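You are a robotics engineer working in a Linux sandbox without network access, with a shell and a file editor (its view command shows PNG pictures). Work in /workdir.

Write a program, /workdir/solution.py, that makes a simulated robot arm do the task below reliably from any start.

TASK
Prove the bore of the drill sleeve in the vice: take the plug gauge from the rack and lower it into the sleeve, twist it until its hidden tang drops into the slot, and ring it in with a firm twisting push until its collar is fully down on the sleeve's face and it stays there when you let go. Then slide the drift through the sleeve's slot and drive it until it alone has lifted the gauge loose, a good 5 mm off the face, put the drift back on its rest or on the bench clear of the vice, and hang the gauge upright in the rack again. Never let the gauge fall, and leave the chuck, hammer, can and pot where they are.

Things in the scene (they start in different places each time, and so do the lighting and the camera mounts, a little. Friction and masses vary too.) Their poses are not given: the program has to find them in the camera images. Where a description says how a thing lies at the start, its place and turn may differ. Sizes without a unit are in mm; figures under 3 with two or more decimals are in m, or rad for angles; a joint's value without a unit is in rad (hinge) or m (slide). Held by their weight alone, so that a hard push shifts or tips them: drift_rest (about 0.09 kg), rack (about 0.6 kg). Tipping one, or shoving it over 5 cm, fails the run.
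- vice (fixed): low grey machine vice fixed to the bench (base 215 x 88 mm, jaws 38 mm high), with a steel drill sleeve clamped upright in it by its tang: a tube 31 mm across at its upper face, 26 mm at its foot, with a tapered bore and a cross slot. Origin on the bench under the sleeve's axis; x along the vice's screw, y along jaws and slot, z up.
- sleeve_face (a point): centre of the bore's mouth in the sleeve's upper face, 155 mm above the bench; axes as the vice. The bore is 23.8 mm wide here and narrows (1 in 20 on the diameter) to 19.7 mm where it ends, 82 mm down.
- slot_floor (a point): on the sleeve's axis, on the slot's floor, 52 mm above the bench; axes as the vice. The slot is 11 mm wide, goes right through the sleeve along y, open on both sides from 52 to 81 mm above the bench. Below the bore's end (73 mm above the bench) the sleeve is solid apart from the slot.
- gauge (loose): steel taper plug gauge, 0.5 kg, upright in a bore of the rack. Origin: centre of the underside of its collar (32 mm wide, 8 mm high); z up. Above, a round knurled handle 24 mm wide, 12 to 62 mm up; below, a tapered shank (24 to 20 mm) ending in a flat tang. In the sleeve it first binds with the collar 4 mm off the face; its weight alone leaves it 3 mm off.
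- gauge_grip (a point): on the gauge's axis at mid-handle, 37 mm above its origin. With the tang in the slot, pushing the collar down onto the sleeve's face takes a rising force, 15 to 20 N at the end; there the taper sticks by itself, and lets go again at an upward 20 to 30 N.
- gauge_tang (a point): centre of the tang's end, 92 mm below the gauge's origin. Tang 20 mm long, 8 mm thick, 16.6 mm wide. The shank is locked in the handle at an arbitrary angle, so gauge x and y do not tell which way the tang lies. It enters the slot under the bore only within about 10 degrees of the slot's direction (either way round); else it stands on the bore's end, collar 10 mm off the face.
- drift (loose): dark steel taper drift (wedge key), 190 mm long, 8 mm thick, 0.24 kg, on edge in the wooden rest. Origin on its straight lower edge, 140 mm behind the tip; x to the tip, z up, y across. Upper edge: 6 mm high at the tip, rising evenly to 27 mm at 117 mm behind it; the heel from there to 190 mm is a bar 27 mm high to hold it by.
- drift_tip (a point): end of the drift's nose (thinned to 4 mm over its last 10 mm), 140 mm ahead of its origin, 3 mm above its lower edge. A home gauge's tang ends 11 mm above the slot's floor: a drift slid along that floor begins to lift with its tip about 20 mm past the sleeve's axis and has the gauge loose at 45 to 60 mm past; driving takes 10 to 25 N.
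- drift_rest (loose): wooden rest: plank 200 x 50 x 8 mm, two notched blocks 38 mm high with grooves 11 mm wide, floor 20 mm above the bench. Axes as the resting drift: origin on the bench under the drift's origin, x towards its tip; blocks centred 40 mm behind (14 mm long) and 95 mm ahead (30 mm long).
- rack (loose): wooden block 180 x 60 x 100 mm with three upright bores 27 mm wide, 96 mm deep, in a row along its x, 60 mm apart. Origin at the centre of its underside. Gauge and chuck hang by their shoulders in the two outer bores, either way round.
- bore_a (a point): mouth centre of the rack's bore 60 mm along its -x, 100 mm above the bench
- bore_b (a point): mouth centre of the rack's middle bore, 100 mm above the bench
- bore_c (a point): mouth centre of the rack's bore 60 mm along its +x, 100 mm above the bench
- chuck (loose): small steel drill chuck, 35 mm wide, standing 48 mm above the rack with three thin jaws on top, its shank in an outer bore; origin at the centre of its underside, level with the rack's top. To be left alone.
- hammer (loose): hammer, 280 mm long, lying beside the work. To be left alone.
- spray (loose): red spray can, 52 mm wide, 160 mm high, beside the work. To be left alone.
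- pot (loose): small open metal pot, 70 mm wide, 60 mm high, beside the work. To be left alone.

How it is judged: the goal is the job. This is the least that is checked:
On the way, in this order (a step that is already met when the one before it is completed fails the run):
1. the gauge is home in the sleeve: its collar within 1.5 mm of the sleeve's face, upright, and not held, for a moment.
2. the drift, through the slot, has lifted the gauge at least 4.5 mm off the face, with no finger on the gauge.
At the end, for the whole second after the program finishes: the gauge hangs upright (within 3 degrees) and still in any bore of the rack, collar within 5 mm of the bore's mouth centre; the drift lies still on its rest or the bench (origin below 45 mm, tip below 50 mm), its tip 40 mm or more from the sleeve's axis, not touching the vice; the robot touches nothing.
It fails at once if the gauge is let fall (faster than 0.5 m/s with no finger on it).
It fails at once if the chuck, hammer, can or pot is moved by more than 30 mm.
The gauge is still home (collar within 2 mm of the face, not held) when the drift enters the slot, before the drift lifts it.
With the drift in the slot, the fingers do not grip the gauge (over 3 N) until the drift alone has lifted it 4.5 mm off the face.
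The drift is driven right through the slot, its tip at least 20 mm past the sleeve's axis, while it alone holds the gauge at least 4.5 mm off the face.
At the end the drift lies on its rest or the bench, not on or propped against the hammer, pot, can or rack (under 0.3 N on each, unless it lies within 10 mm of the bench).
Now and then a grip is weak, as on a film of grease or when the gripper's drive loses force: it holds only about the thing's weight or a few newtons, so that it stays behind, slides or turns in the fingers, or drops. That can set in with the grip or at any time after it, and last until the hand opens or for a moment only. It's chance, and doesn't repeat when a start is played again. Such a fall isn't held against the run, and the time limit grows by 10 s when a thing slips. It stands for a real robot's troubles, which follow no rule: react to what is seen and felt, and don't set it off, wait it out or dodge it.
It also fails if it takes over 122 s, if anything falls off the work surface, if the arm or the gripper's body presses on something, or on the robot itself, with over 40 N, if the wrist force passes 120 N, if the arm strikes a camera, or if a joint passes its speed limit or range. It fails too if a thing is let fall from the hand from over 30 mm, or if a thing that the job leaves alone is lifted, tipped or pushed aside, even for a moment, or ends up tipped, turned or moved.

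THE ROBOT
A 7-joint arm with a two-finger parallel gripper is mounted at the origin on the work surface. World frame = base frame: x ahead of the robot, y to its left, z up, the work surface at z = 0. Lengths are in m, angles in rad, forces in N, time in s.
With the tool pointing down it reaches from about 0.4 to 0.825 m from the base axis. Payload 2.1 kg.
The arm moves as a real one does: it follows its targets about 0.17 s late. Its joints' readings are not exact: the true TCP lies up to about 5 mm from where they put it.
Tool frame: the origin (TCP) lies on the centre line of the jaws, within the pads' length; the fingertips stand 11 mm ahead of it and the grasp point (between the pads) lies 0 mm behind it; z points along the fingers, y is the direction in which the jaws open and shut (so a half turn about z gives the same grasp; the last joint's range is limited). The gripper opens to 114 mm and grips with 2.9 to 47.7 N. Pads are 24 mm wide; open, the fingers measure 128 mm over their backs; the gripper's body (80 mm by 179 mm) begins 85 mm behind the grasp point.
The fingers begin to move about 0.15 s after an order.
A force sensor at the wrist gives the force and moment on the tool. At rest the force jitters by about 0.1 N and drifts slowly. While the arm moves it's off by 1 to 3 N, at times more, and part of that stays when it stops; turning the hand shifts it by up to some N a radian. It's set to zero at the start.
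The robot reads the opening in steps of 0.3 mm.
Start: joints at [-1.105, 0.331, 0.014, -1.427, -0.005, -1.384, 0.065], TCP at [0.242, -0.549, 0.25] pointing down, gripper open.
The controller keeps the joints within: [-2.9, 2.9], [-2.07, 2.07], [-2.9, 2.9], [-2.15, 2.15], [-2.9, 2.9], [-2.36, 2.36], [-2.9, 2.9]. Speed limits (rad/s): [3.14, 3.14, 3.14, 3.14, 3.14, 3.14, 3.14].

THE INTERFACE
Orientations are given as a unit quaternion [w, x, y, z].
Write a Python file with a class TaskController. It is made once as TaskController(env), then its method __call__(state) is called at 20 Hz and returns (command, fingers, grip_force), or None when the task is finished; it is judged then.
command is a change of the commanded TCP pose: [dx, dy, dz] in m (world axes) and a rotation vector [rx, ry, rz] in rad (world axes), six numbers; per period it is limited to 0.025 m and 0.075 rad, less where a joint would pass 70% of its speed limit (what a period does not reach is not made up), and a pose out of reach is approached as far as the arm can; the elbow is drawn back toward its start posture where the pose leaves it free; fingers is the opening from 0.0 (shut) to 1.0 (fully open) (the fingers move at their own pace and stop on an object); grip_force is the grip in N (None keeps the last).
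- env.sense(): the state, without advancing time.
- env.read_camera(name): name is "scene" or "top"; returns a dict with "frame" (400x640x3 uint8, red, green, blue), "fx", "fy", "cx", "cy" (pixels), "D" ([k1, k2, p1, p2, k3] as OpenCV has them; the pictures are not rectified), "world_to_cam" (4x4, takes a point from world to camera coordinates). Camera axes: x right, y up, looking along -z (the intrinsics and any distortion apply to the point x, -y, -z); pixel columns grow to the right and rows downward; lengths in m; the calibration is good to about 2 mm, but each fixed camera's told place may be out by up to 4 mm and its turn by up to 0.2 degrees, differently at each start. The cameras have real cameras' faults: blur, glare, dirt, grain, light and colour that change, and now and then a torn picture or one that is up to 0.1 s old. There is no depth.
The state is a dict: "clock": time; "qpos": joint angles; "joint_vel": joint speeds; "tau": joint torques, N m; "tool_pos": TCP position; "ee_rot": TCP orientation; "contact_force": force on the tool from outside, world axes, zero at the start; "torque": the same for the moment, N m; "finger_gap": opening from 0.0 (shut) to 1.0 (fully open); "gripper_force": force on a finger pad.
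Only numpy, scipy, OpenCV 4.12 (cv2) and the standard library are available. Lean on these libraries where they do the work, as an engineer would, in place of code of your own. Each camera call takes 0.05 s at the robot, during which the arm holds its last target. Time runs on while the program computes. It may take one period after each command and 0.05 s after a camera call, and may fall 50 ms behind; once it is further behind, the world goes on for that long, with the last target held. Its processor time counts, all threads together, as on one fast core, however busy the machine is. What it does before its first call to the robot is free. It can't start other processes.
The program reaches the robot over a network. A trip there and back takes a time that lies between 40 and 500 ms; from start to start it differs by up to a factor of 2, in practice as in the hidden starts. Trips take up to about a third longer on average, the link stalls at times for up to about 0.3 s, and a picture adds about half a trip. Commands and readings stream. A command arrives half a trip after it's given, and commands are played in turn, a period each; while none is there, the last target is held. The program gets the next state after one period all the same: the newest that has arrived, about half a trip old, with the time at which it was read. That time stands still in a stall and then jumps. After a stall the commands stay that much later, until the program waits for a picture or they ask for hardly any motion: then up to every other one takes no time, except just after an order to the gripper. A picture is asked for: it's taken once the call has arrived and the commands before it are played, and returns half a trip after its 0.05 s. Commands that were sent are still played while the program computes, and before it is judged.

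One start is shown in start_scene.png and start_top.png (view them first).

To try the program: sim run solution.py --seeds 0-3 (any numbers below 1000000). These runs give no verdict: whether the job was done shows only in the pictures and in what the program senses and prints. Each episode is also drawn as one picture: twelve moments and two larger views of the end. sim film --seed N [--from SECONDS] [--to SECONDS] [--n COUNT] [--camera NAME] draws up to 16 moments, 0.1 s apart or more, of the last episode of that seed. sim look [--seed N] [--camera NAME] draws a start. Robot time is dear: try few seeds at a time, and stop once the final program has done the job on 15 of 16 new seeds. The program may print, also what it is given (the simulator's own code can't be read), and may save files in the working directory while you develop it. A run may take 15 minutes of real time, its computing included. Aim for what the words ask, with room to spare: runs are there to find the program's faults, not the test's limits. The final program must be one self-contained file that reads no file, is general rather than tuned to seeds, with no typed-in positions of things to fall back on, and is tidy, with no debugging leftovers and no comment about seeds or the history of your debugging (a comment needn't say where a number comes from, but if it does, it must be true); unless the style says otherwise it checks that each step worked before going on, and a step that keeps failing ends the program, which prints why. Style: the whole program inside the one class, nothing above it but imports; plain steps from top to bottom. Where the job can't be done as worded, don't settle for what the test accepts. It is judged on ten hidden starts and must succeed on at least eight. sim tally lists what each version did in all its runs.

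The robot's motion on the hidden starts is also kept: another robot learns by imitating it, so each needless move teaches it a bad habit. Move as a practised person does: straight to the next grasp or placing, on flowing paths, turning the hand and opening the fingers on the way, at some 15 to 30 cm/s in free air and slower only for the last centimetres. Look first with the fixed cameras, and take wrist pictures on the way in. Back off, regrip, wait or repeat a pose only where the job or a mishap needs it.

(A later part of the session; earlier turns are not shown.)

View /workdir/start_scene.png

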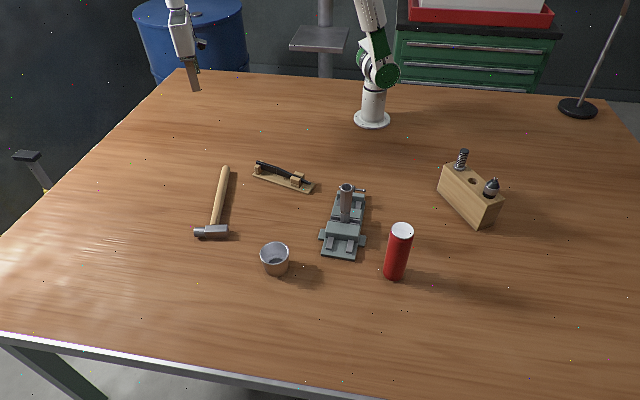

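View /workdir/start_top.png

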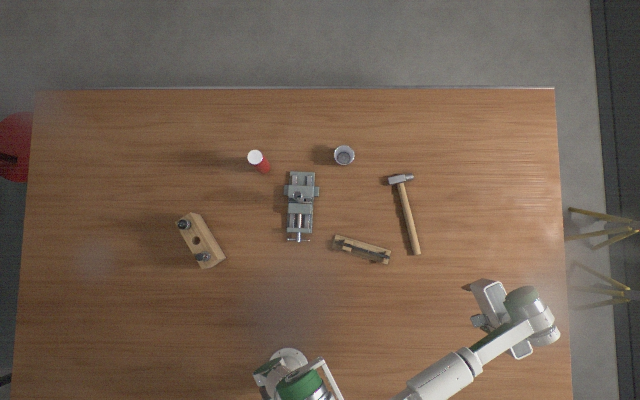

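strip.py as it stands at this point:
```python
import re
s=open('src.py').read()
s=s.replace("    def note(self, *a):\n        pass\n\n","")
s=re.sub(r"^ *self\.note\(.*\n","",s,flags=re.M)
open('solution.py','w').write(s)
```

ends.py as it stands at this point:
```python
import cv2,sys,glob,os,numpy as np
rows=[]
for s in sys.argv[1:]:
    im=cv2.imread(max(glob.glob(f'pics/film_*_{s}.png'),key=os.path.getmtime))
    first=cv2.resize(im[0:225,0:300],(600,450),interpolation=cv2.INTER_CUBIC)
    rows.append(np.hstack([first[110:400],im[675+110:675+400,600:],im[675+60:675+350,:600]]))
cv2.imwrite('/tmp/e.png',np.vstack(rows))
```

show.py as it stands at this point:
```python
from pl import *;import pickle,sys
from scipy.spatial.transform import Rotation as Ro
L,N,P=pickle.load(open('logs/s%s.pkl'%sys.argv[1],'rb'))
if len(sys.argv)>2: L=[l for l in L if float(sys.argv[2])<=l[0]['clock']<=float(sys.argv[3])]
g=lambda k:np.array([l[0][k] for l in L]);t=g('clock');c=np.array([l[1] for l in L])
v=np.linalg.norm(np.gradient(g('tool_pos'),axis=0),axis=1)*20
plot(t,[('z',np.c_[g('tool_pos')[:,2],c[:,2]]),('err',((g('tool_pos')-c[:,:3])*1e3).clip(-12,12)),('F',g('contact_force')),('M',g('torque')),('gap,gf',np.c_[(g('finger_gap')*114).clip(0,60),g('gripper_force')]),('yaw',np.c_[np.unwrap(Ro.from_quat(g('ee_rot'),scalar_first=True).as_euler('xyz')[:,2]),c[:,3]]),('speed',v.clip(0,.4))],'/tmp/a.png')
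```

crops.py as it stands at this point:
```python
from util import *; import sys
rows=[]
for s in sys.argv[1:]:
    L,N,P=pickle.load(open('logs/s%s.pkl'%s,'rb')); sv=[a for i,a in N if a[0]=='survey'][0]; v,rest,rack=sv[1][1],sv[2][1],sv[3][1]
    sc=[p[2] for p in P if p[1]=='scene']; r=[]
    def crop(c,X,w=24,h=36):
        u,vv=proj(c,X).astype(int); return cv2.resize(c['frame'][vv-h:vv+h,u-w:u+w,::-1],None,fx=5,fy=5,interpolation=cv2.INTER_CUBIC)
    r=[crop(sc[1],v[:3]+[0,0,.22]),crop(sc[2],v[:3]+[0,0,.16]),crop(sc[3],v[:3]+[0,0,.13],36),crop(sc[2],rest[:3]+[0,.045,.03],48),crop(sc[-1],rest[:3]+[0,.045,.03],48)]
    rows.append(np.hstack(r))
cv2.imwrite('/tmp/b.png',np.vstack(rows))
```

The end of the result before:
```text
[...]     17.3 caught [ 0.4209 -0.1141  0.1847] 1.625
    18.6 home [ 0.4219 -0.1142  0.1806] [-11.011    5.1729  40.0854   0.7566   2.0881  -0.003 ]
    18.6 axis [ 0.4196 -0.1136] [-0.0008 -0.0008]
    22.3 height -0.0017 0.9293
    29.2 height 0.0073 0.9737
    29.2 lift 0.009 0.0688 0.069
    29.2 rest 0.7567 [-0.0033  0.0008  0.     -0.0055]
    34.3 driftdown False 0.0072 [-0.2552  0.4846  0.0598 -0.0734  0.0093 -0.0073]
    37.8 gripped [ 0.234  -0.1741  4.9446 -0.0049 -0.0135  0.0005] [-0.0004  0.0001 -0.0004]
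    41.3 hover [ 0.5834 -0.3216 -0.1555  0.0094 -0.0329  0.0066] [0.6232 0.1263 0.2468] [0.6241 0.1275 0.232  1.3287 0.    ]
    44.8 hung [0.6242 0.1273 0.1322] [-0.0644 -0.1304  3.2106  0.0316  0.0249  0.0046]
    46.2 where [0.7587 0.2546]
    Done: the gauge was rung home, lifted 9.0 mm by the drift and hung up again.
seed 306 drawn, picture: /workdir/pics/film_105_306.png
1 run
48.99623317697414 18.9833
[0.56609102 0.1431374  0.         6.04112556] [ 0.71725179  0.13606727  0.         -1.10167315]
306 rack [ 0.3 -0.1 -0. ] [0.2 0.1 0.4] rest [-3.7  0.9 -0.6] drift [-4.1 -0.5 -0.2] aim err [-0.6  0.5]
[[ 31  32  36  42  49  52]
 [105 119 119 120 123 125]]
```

```bash
cd /workdir && python3 strip.py; awk 'length>120{print FILENAME": "FNR}' solution.py; grep -n "self.note\|seed" solution.py; md5sum solution.py; sim run solution.py --seeds 400-403 | grep -v drawn; sim run solution.py --seeds 404-407 | grep -v drawn; python3 ends.py 400 401 402 403; cp /tmp/e.png /tmp/e1.png; python3 ends.py 404 405 406 407
```

View /tmp/e1.png

View /tmp/e.png

```text
86ffbeb8132021c39e666c939977d3e9  solution.py
seed 400: ran (47.63 s, 1.6 s of it while the program computed)
  peaks (forces smoothed over 0.04 s; joint_speed as a share of its limit): {'wrist_N': 42.79, 'joint_speed': 0.56}
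  printed:
    Done: the gauge was rung home, lifted 9.0 mm by the drift and hung up again.
seed 401: ran (49.75 s, 2.97 s of it while the program computed)
  peaks (forces smoothed over 0.04 s; joint_speed as a share of its limit): {'wrist_N': 37.92, 'joint_speed': 0.41}
  printed:
    Done: the gauge was rung home, lifted 8.9 mm by the drift and hung up again.
seed 402: ran (45.53 s, 1.46 s of it while the program computed)
  peaks (forces smoothed over 0.04 s; joint_speed as a share of its limit): {'wrist_N': 38.47, 'joint_speed': 0.54}
  printed:
    Done: the gauge was rung home, lifted 8.5 mm by the drift and hung up again.
seed 403: ran (47.33 s, 1.6 s of it while the program computed)
  peaks (forces smoothed over 0.04 s; joint_speed as a share of its limit): {'wrist_N': 35.86, 'joint_speed': 0.52}
  printed:
    Done: the gauge was rung home, lifted 8.2 mm by the drift and hung up again.
4 run
seed 404: ran (50.63 s, 2.23 s of it while the program computed)
  peaks (forces smoothed over 0.04 s; joint_speed as a share of its limit): {'wrist_N': 40.84, 'joint_speed': 0.45}
  printed:
    Done: the gauge was rung home, lifted 8.3 mm by the drift and hung up again.
seed 405: ran (48.37 s, 2.89 s of it while the program computed)
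  peaks (forces smoothed over 0.04 s; joint_speed as a share of its limit): {'wrist_N': 37.66, 'joint_speed': 0.51}
  printed:
    Done: the gauge was rung home, lifted 8.2 mm by the drift and hung up again.
seed 406: ran (48.76 s, 2.42 s of it while the program computed)
  peaks (forces smoothed over 0.04 s; joint_speed as a share of its limit): {'wrist_N': 38.23, 'joint_speed': 0.44}
  printed:
    Done: the gauge was rung home, lifted 9.2 mm by the drift and hung up again.
seed 407: ran (48.07 s, 2.48 s of it while the program computed)
  peaks (forces smoothed over 0.04 s; joint_speed as a share of its limit): {'wrist_N': 33.45, 'joint_speed': 0.57}
  printed:
    Done: the gauge was rung home, lifted 7.8 mm by the drift and hung up again.
4 run
```

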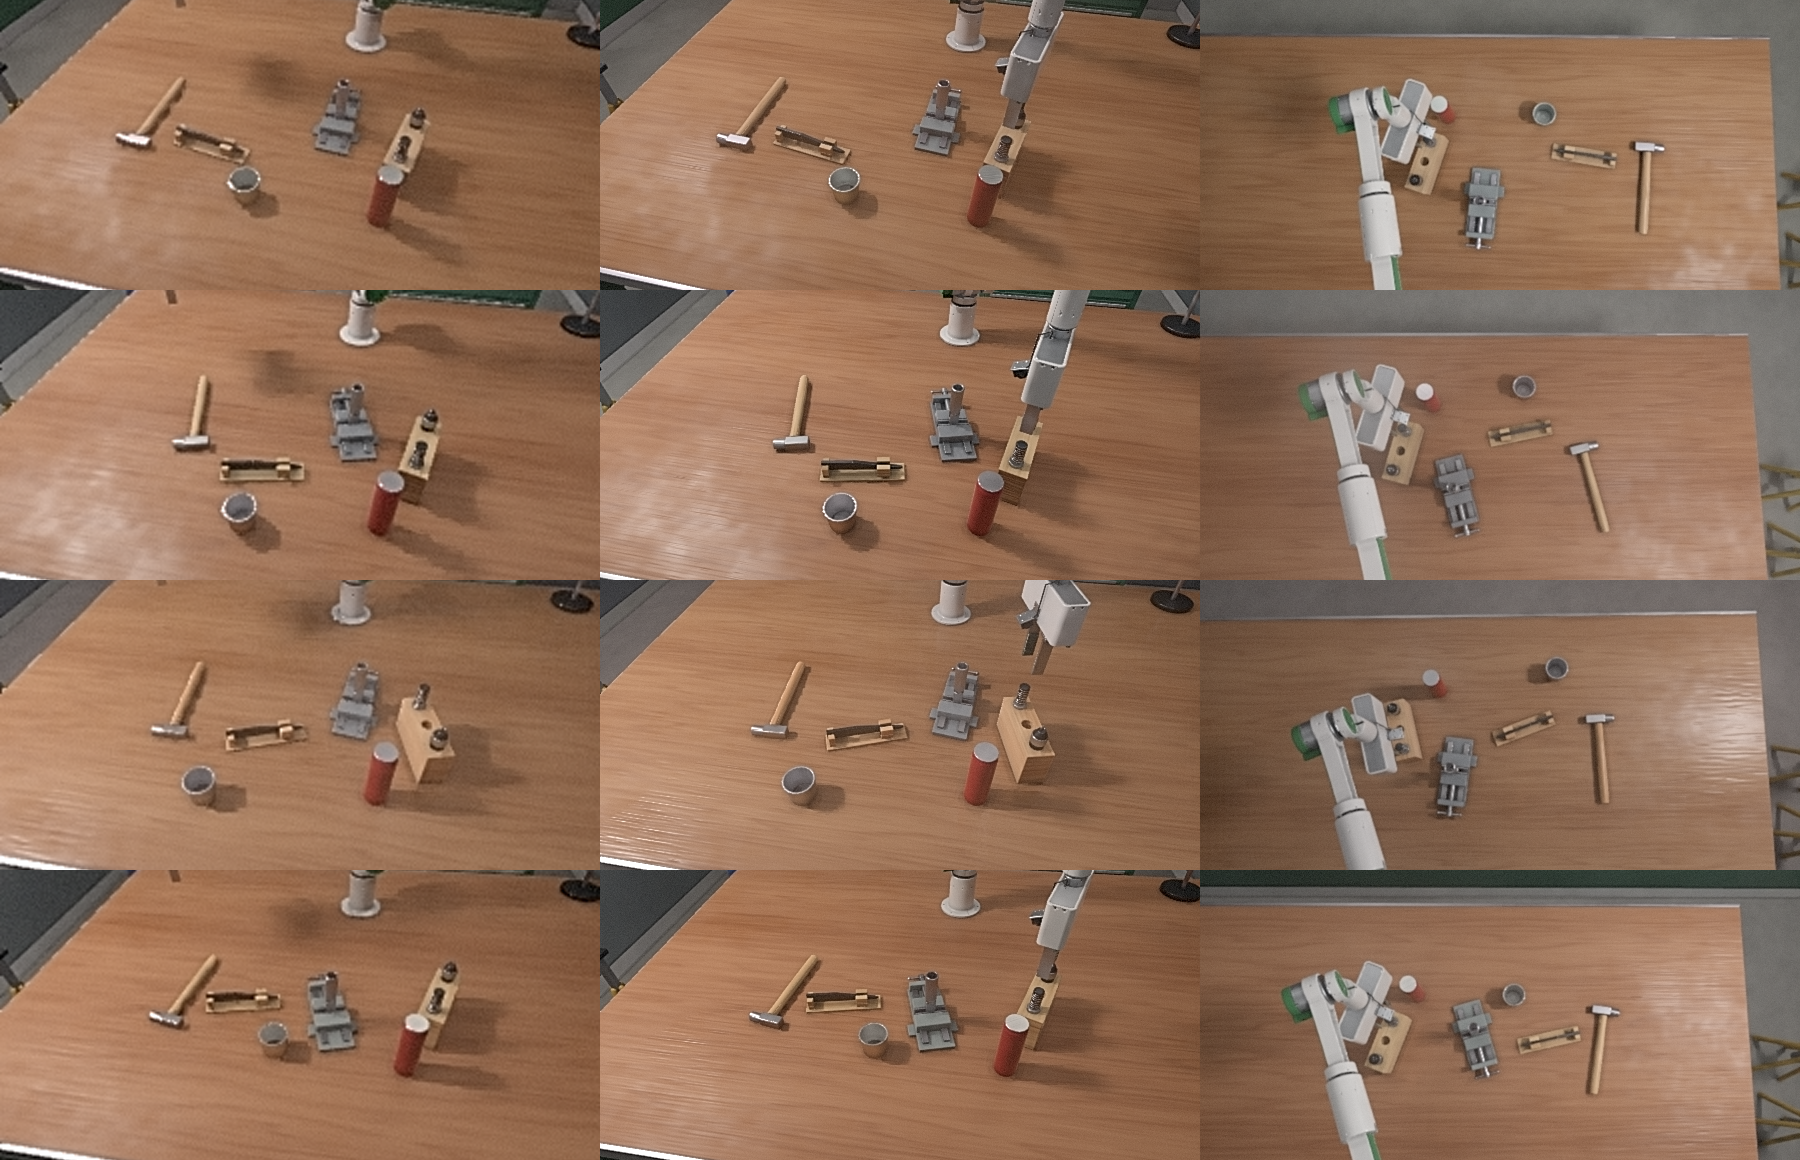

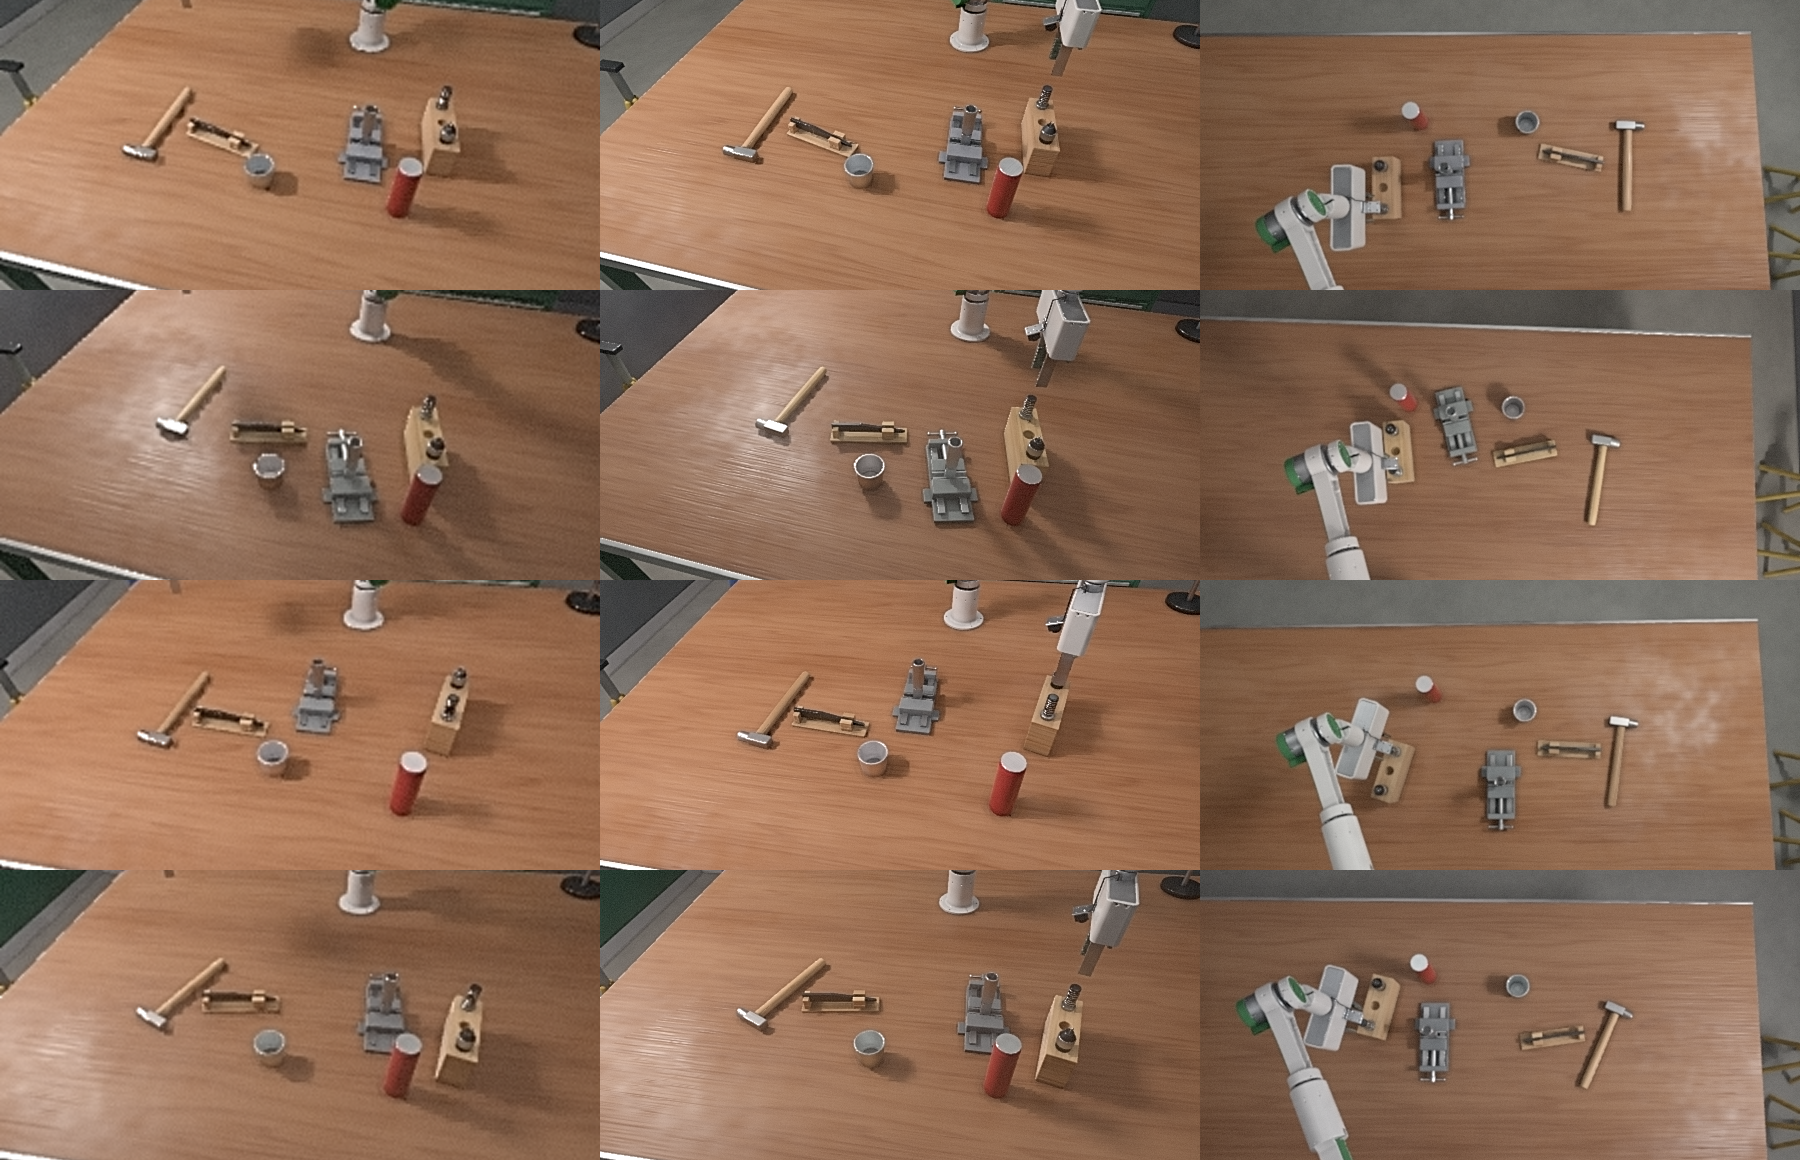

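```bash
cd /workdir && sim run solution.py --seeds 408-411 | grep -v drawn; sim run solution.py --seeds 412-415 | grep -v drawn; python3 ends.py 408 409 410 411; cp /tmp/e.png /tmp/e1.png; python3 ends.py 412 413 414 415
```

View /tmp/e1.png

View /tmp/e.png

```text
seed 408: ran (48.93 s, 3.62 s of it while the program computed)
  peaks (forces smoothed over 0.04 s; joint_speed as a share of its limit): {'wrist_N': 36.99, 'joint_speed': 0.53}
  printed:
    Done: the gauge was rung home, lifted 7.6 mm by the drift and hung up again.
seed 409: ran (51.58 s, 3.88 s of it while the program computed)
  peaks (forces smoothed over 0.04 s; joint_speed as a share of its limit): {'wrist_N': 34.7, 'joint_speed': 0.55}
  printed:
    Done: the gauge was rung home, lifted 7.6 mm by the drift and hung up again.
seed 410: ran (50.96 s, 3.56 s of it while the program computed)
  peaks (forces smoothed over 0.04 s; joint_speed as a share of its limit): {'wrist_N': 37.84, 'joint_speed': 0.44}
  printed:
    Done: the gauge was rung home, lifted 8.7 mm by the drift and hung up again.
seed 411: ran (52.21 s, 3.52 s of it while the program computed)
  peaks (forces smoothed over 0.04 s; joint_speed as a share of its limit): {'wrist_N': 34.45, 'joint_speed': 0.58}
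  printed:
    The drift slipped or did not lift the gauge; taking a new grip.
    Done: the gauge was rung home, lifted 7.8 mm by the drift and hung up again.
4 run
seed 412: ran (46.18 s, 1.42 s of it while the program computed)
  peaks (forces smoothed over 0.04 s; joint_speed as a share of its limit): {'wrist_N': 39.33, 'joint_speed': 0.63}
  printed:
    Done: the gauge was rung home, lifted 8.4 mm by the drift and hung up again.
seed 413: ran (48.63 s, 1.52 s of it while the program computed)
  peaks (forces smoothed over 0.04 s; joint_speed as a share of its limit): {'wrist_N': 34.89, 'joint_speed': 0.36}
  printed:
    Done: the gauge was rung home, lifted 8.4 mm by the drift and hung up again.
seed 414: ran (48.9 s, 1.35 s of it while the program computed)
  peaks (forces smoothed over 0.04 s; joint_speed as a share of its limit): {'wrist_N': 41.17, 'joint_speed': 0.51}
  printed:
    Done: the gauge was rung home, lifted 7.7 mm by the drift and hung up again.
seed 415: ran (50.45 s, 1.99 s of it while the program computed)
  peaks (forces smoothed over 0.04 s; joint_speed as a share of its limit): {'wrist_N': 36.58, 'joint_speed': 0.55}
  printed:
    The drift slipped or did not lift the gauge; taking a new grip.
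    Done: the gauge was rung home, lifted 7.9 mm by the drift and hung up again.
4 run
```

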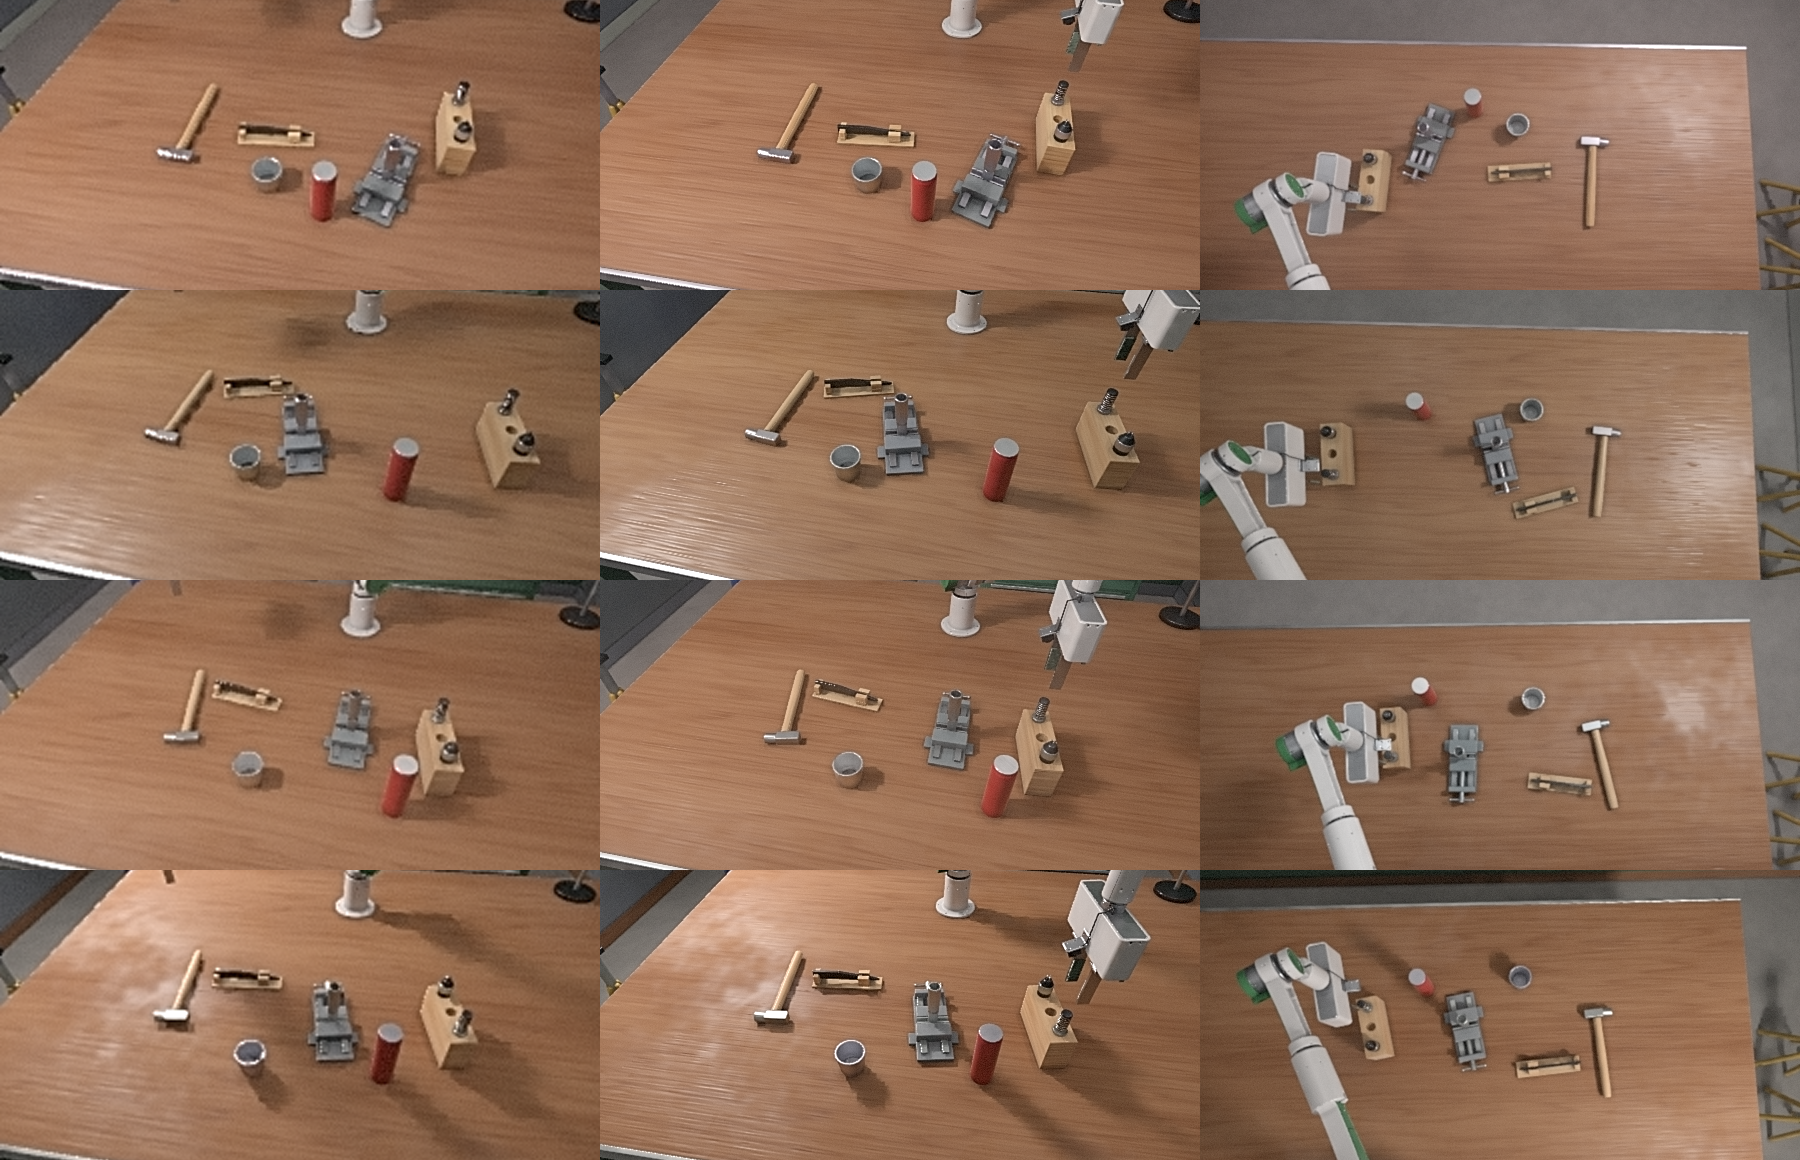

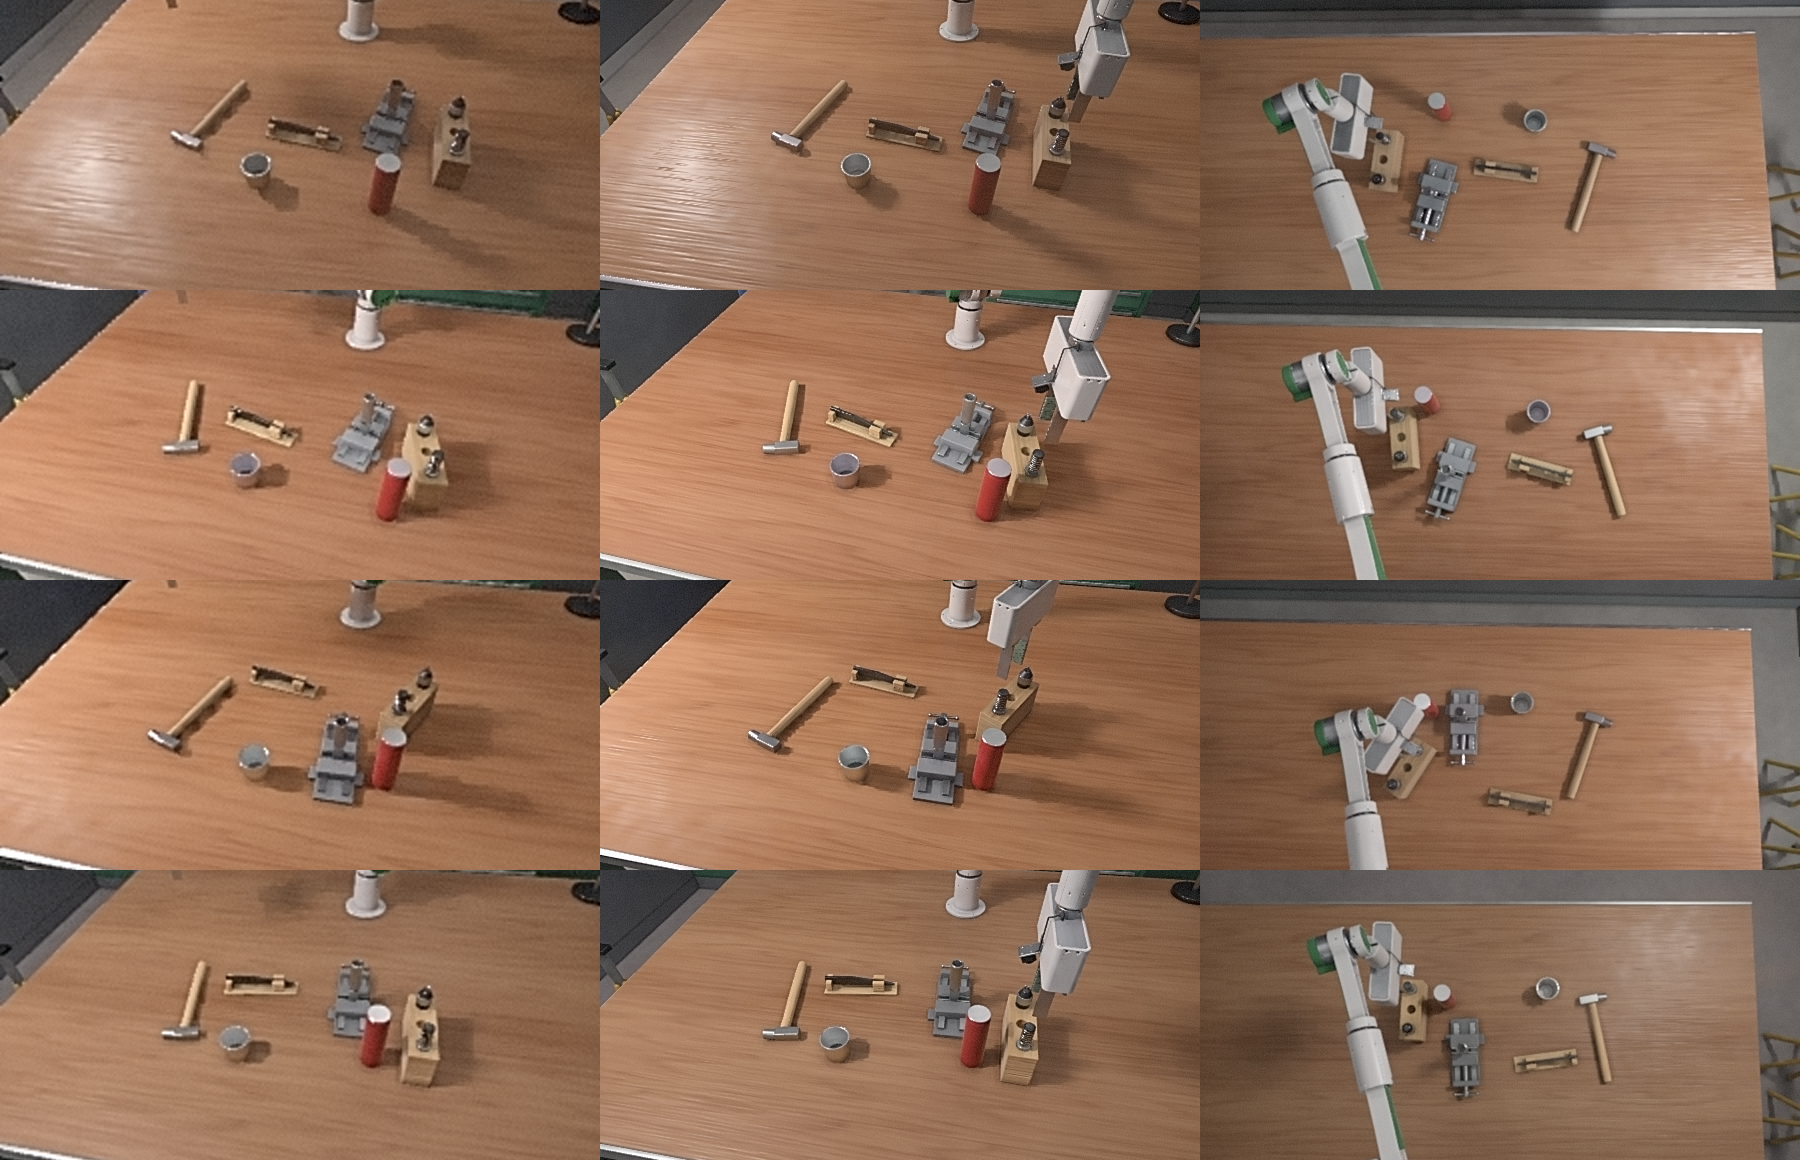

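```bash
cd /workdir && a=$(sim film --seed 411 --from 23 --to 30 --n 8 | awk '{print $2}'); b=$(sim film --seed 415 --from 22 --to 29 --n 8| awk '{print $2}'); c=$(sim film --seed 408 --from 22 --to 34 --n 9| awk '{print $2}'); python3 -c "
import cv2,numpy as np
cv2.imwrite('/tmp/a.png',np.vstack([cv2.imread('$a'),cv2.imread('$b')]))
cv2.imwrite('/tmp/b.png',cv2.imread('$c'))"; sim tally | tail -25; md5sum solution.py; sed -n 1,90p solution.py
```

View /tmp/a.png

View /tmp/b.png

```text
versions 1-9: 81 runs
version 10, dev.py: 1 runs, on seeds 103; peak wrist force 36 N, highest fall 0 mm, largest shift of a thing to be left alone 2 mm
version 11, dev.py: 2 runs, on seeds 1,9; peak wrist force 37 N, highest fall 1 mm, largest shift of a thing to be left alone 36 mm
version 12, dev.py: 1 runs, on seeds 9; peak wrist force 36 N, highest fall 0 mm, largest shift of a thing to be left alone 2 mm
version 13, dev.py: 1 runs, on seeds 102; peak wrist force 37 N, highest fall 0 mm, largest shift of a thing to be left alone 1 mm
version 14, dev.py: 1 runs, on seeds 104; peak wrist force 34 N, highest fall 0 mm, largest shift of a thing to be left alone 9 mm
version 15, solution.py: 4 runs, on seeds 200-203; peak wrist force 38 N, highest fall 0 mm, largest shift of a thing to be left alone 29 mm
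version 16, dev.py: 1 runs, on seeds 200; peak wrist force 34 N, highest fall 0 mm, largest shift of a thing to be left alone 1 mm
version 17, dev.py: 2 runs, on seeds 39,202; peak wrist force 37 N, highest fall 0 mm, largest shift of a thing to be left alone 2 mm
version 18, solution.py: 8 runs, on seeds 300-307; peak wrist force 50 N, highest fall 0 mm, largest shift of a thing to be left alone 4 mm
version 19, dev.py: 2 runs, on seeds 305,307; peak wrist force 35 N, highest fall 0 mm, largest shift of a thing to be left alone 2 mm
version 20, dev.py: 1 runs, on seeds 306; peak wrist force 49 N, highest fall 0 mm, largest shift of a thing to be left alone 4 mm
version 21, solution.py as it stands: 16 runs, on seeds 400-415; peak wrist force 43 N, highest fall 0 mm, largest shift of a thing to be left alone 2 mm
86ffbeb8132021c39e666c939977d3e9  solution.py
import itertools
from collections import deque
from types import SimpleNamespace

import cv2
import numpy as np
from scipy.optimize import least_squares
from scipy.spatial import ConvexHull
from scipy.spatial.transform import Rotation


class TaskController:
    """Rings the plug gauge into the sleeve, drifts it out again and puts both tools away.

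    The job is a generator that yields one command per period. A hand pose is
    [x, y, z, yaw, pitch], a thing's pose [x, y, z, yaw]; the shape models are in mm.
    """

    DT = 0.05
    START = (0.242, -0.549, 0.25)     # the TCP's commanded place at the start
    FAST, NEAR, FEEL = 0.25, 0.11, 0.025    # speeds: free air, close to things, expecting contact
    FULL_GAP, GAUGE_GAP, DRIFT_GAP = 0.114, 0.056, 0.036
    FIRM_GRIP, TWIST_GRIP, LIGHT_GRIP, WEAK_GRIP = 45.0, 32.0, 8.0, 20.0
    SENSOR = 0.213                    # the force sensor above the TCP
    SIGHT_TRIM = (0.0013, -0.0006)    # mean difference between the hand as sighted and as felt in the sleeve
    TRIES = 4

    RACK_TOP, FACE, SLOT_FLOOR, GROOVE_FLOOR, POT_TOP = 0.100, 0.155, 0.052, 0.020, 0.060
    GAUGE_WEIGHT, DRIFT_WEIGHT = 4.9, 2.4
    TANG = 0.092                      # the tang's end below the collar
    GAUGE_HOLD = 0.028                # the TCP above the collar's underside
    DRIFT_HOLD = 0.017                # the TCP above the drift's lower edge
    DRIFT_REACH = 0.113               # the drift's tip ahead of the TCP, held at its balance point
    NOSE_CLEAR = 0.004                # the drift's nose above the slot's floor on the way in; the arm sags a little
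    LEAN = -0.15                      # the hand's pitch on the drift, which keeps it off the gauge
    WEDGE = 21 / 117
    HOME, GOOD_LIFT = 0.0018, 0.005   # limits for the collar's height as seen

    class Failed(Exception):
        pass

    def __init__(self, env):
        cv2.setNumThreads(1)
        self.env = env
        self.states = deque(maxlen=16)
        self.gap, self.grip = self.FULL_GAP, self.FIRM_GRIP
        self.held_width = None
        self.make_models()
        self.steps = self.job()

    def __call__(self, state):
        if not self.states:
            self.hand = np.array([*self.START, self.yaw_of(state), 0.0])
        self.states.append(state)
        try:
            return next(self.steps, None)
        except self.Failed as why:
            print(f"Stopped at {state['clock']:.1f} s: {why}.")
            return None

    # ------------------------------------------------------------------ the job

    def job(self):
        self.look_around()
        yield from self.move_gauge(self.sleeve)
        yield from self.ring_in()
        for attempt in range(self.TRIES):
            home = yield from self.grip_drift(self.find_drift() if attempt else self.rest[:2])
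            if home >= self.HOME:
                print("The gauge did not stay home; ringing it in again.")
                yield from self.let_go(self.DRIFT_GAP)
                yield from self.ring_in()
                continue
            lift, slip = yield from self.drive_drift(home)
            yield from self.return_drift(slip, doubtful=lift <= self.GOOD_LIFT)
            if lift > self.GOOD_LIFT:
                break
            print("The drift slipped or did not lift the gauge; taking a new grip.")
        else:
            raise self.Failed("the gauge could not be rung in and drifted loose")
        yield from self.move_gauge(self.bore)
        yield from self.hang_gauge()
        print(f"Done: the gauge was rung home, lifted {lift * 1000:.1f} mm by the drift and hung up again.")

    def look_around(self):
        for attempt in range(3):
            try:
                return self.survey()
            except self.Failed:
                if attempt == 2:
```

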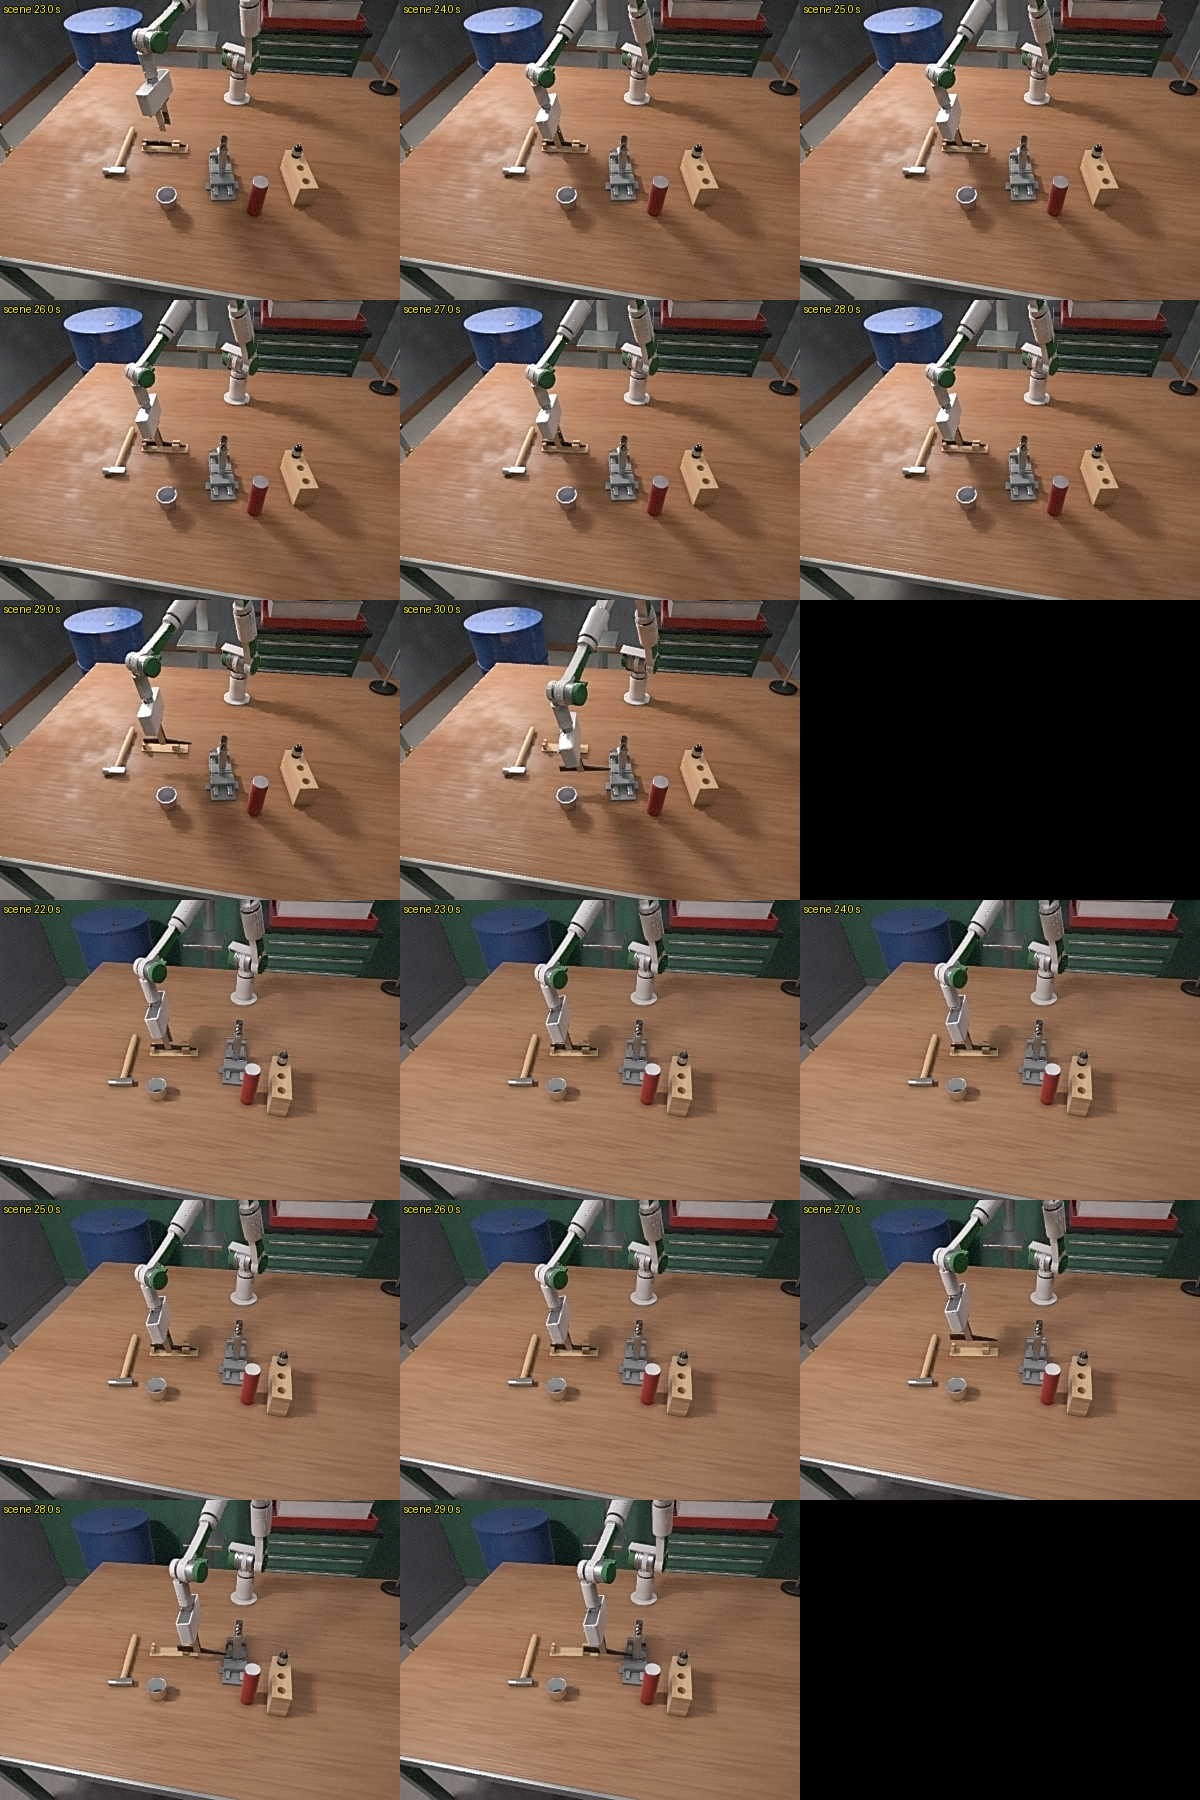

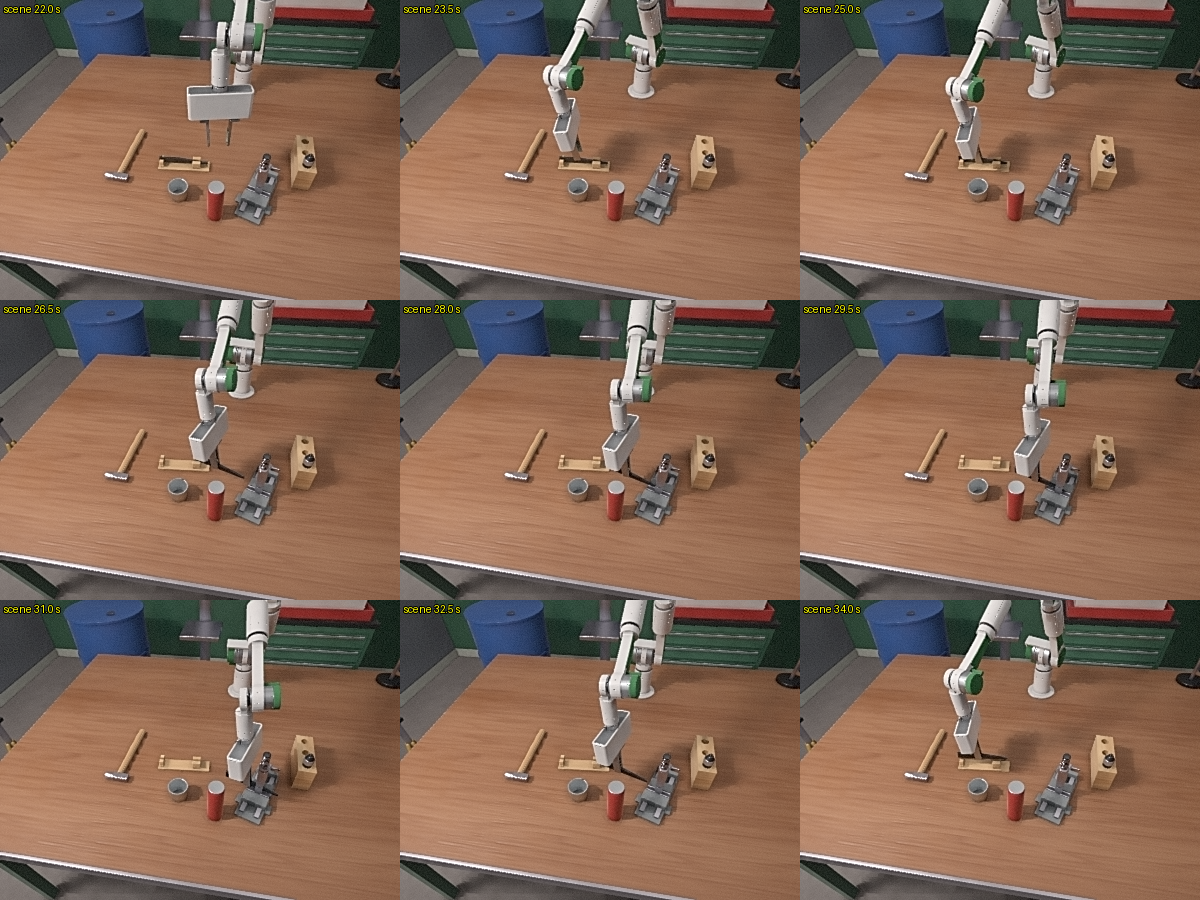

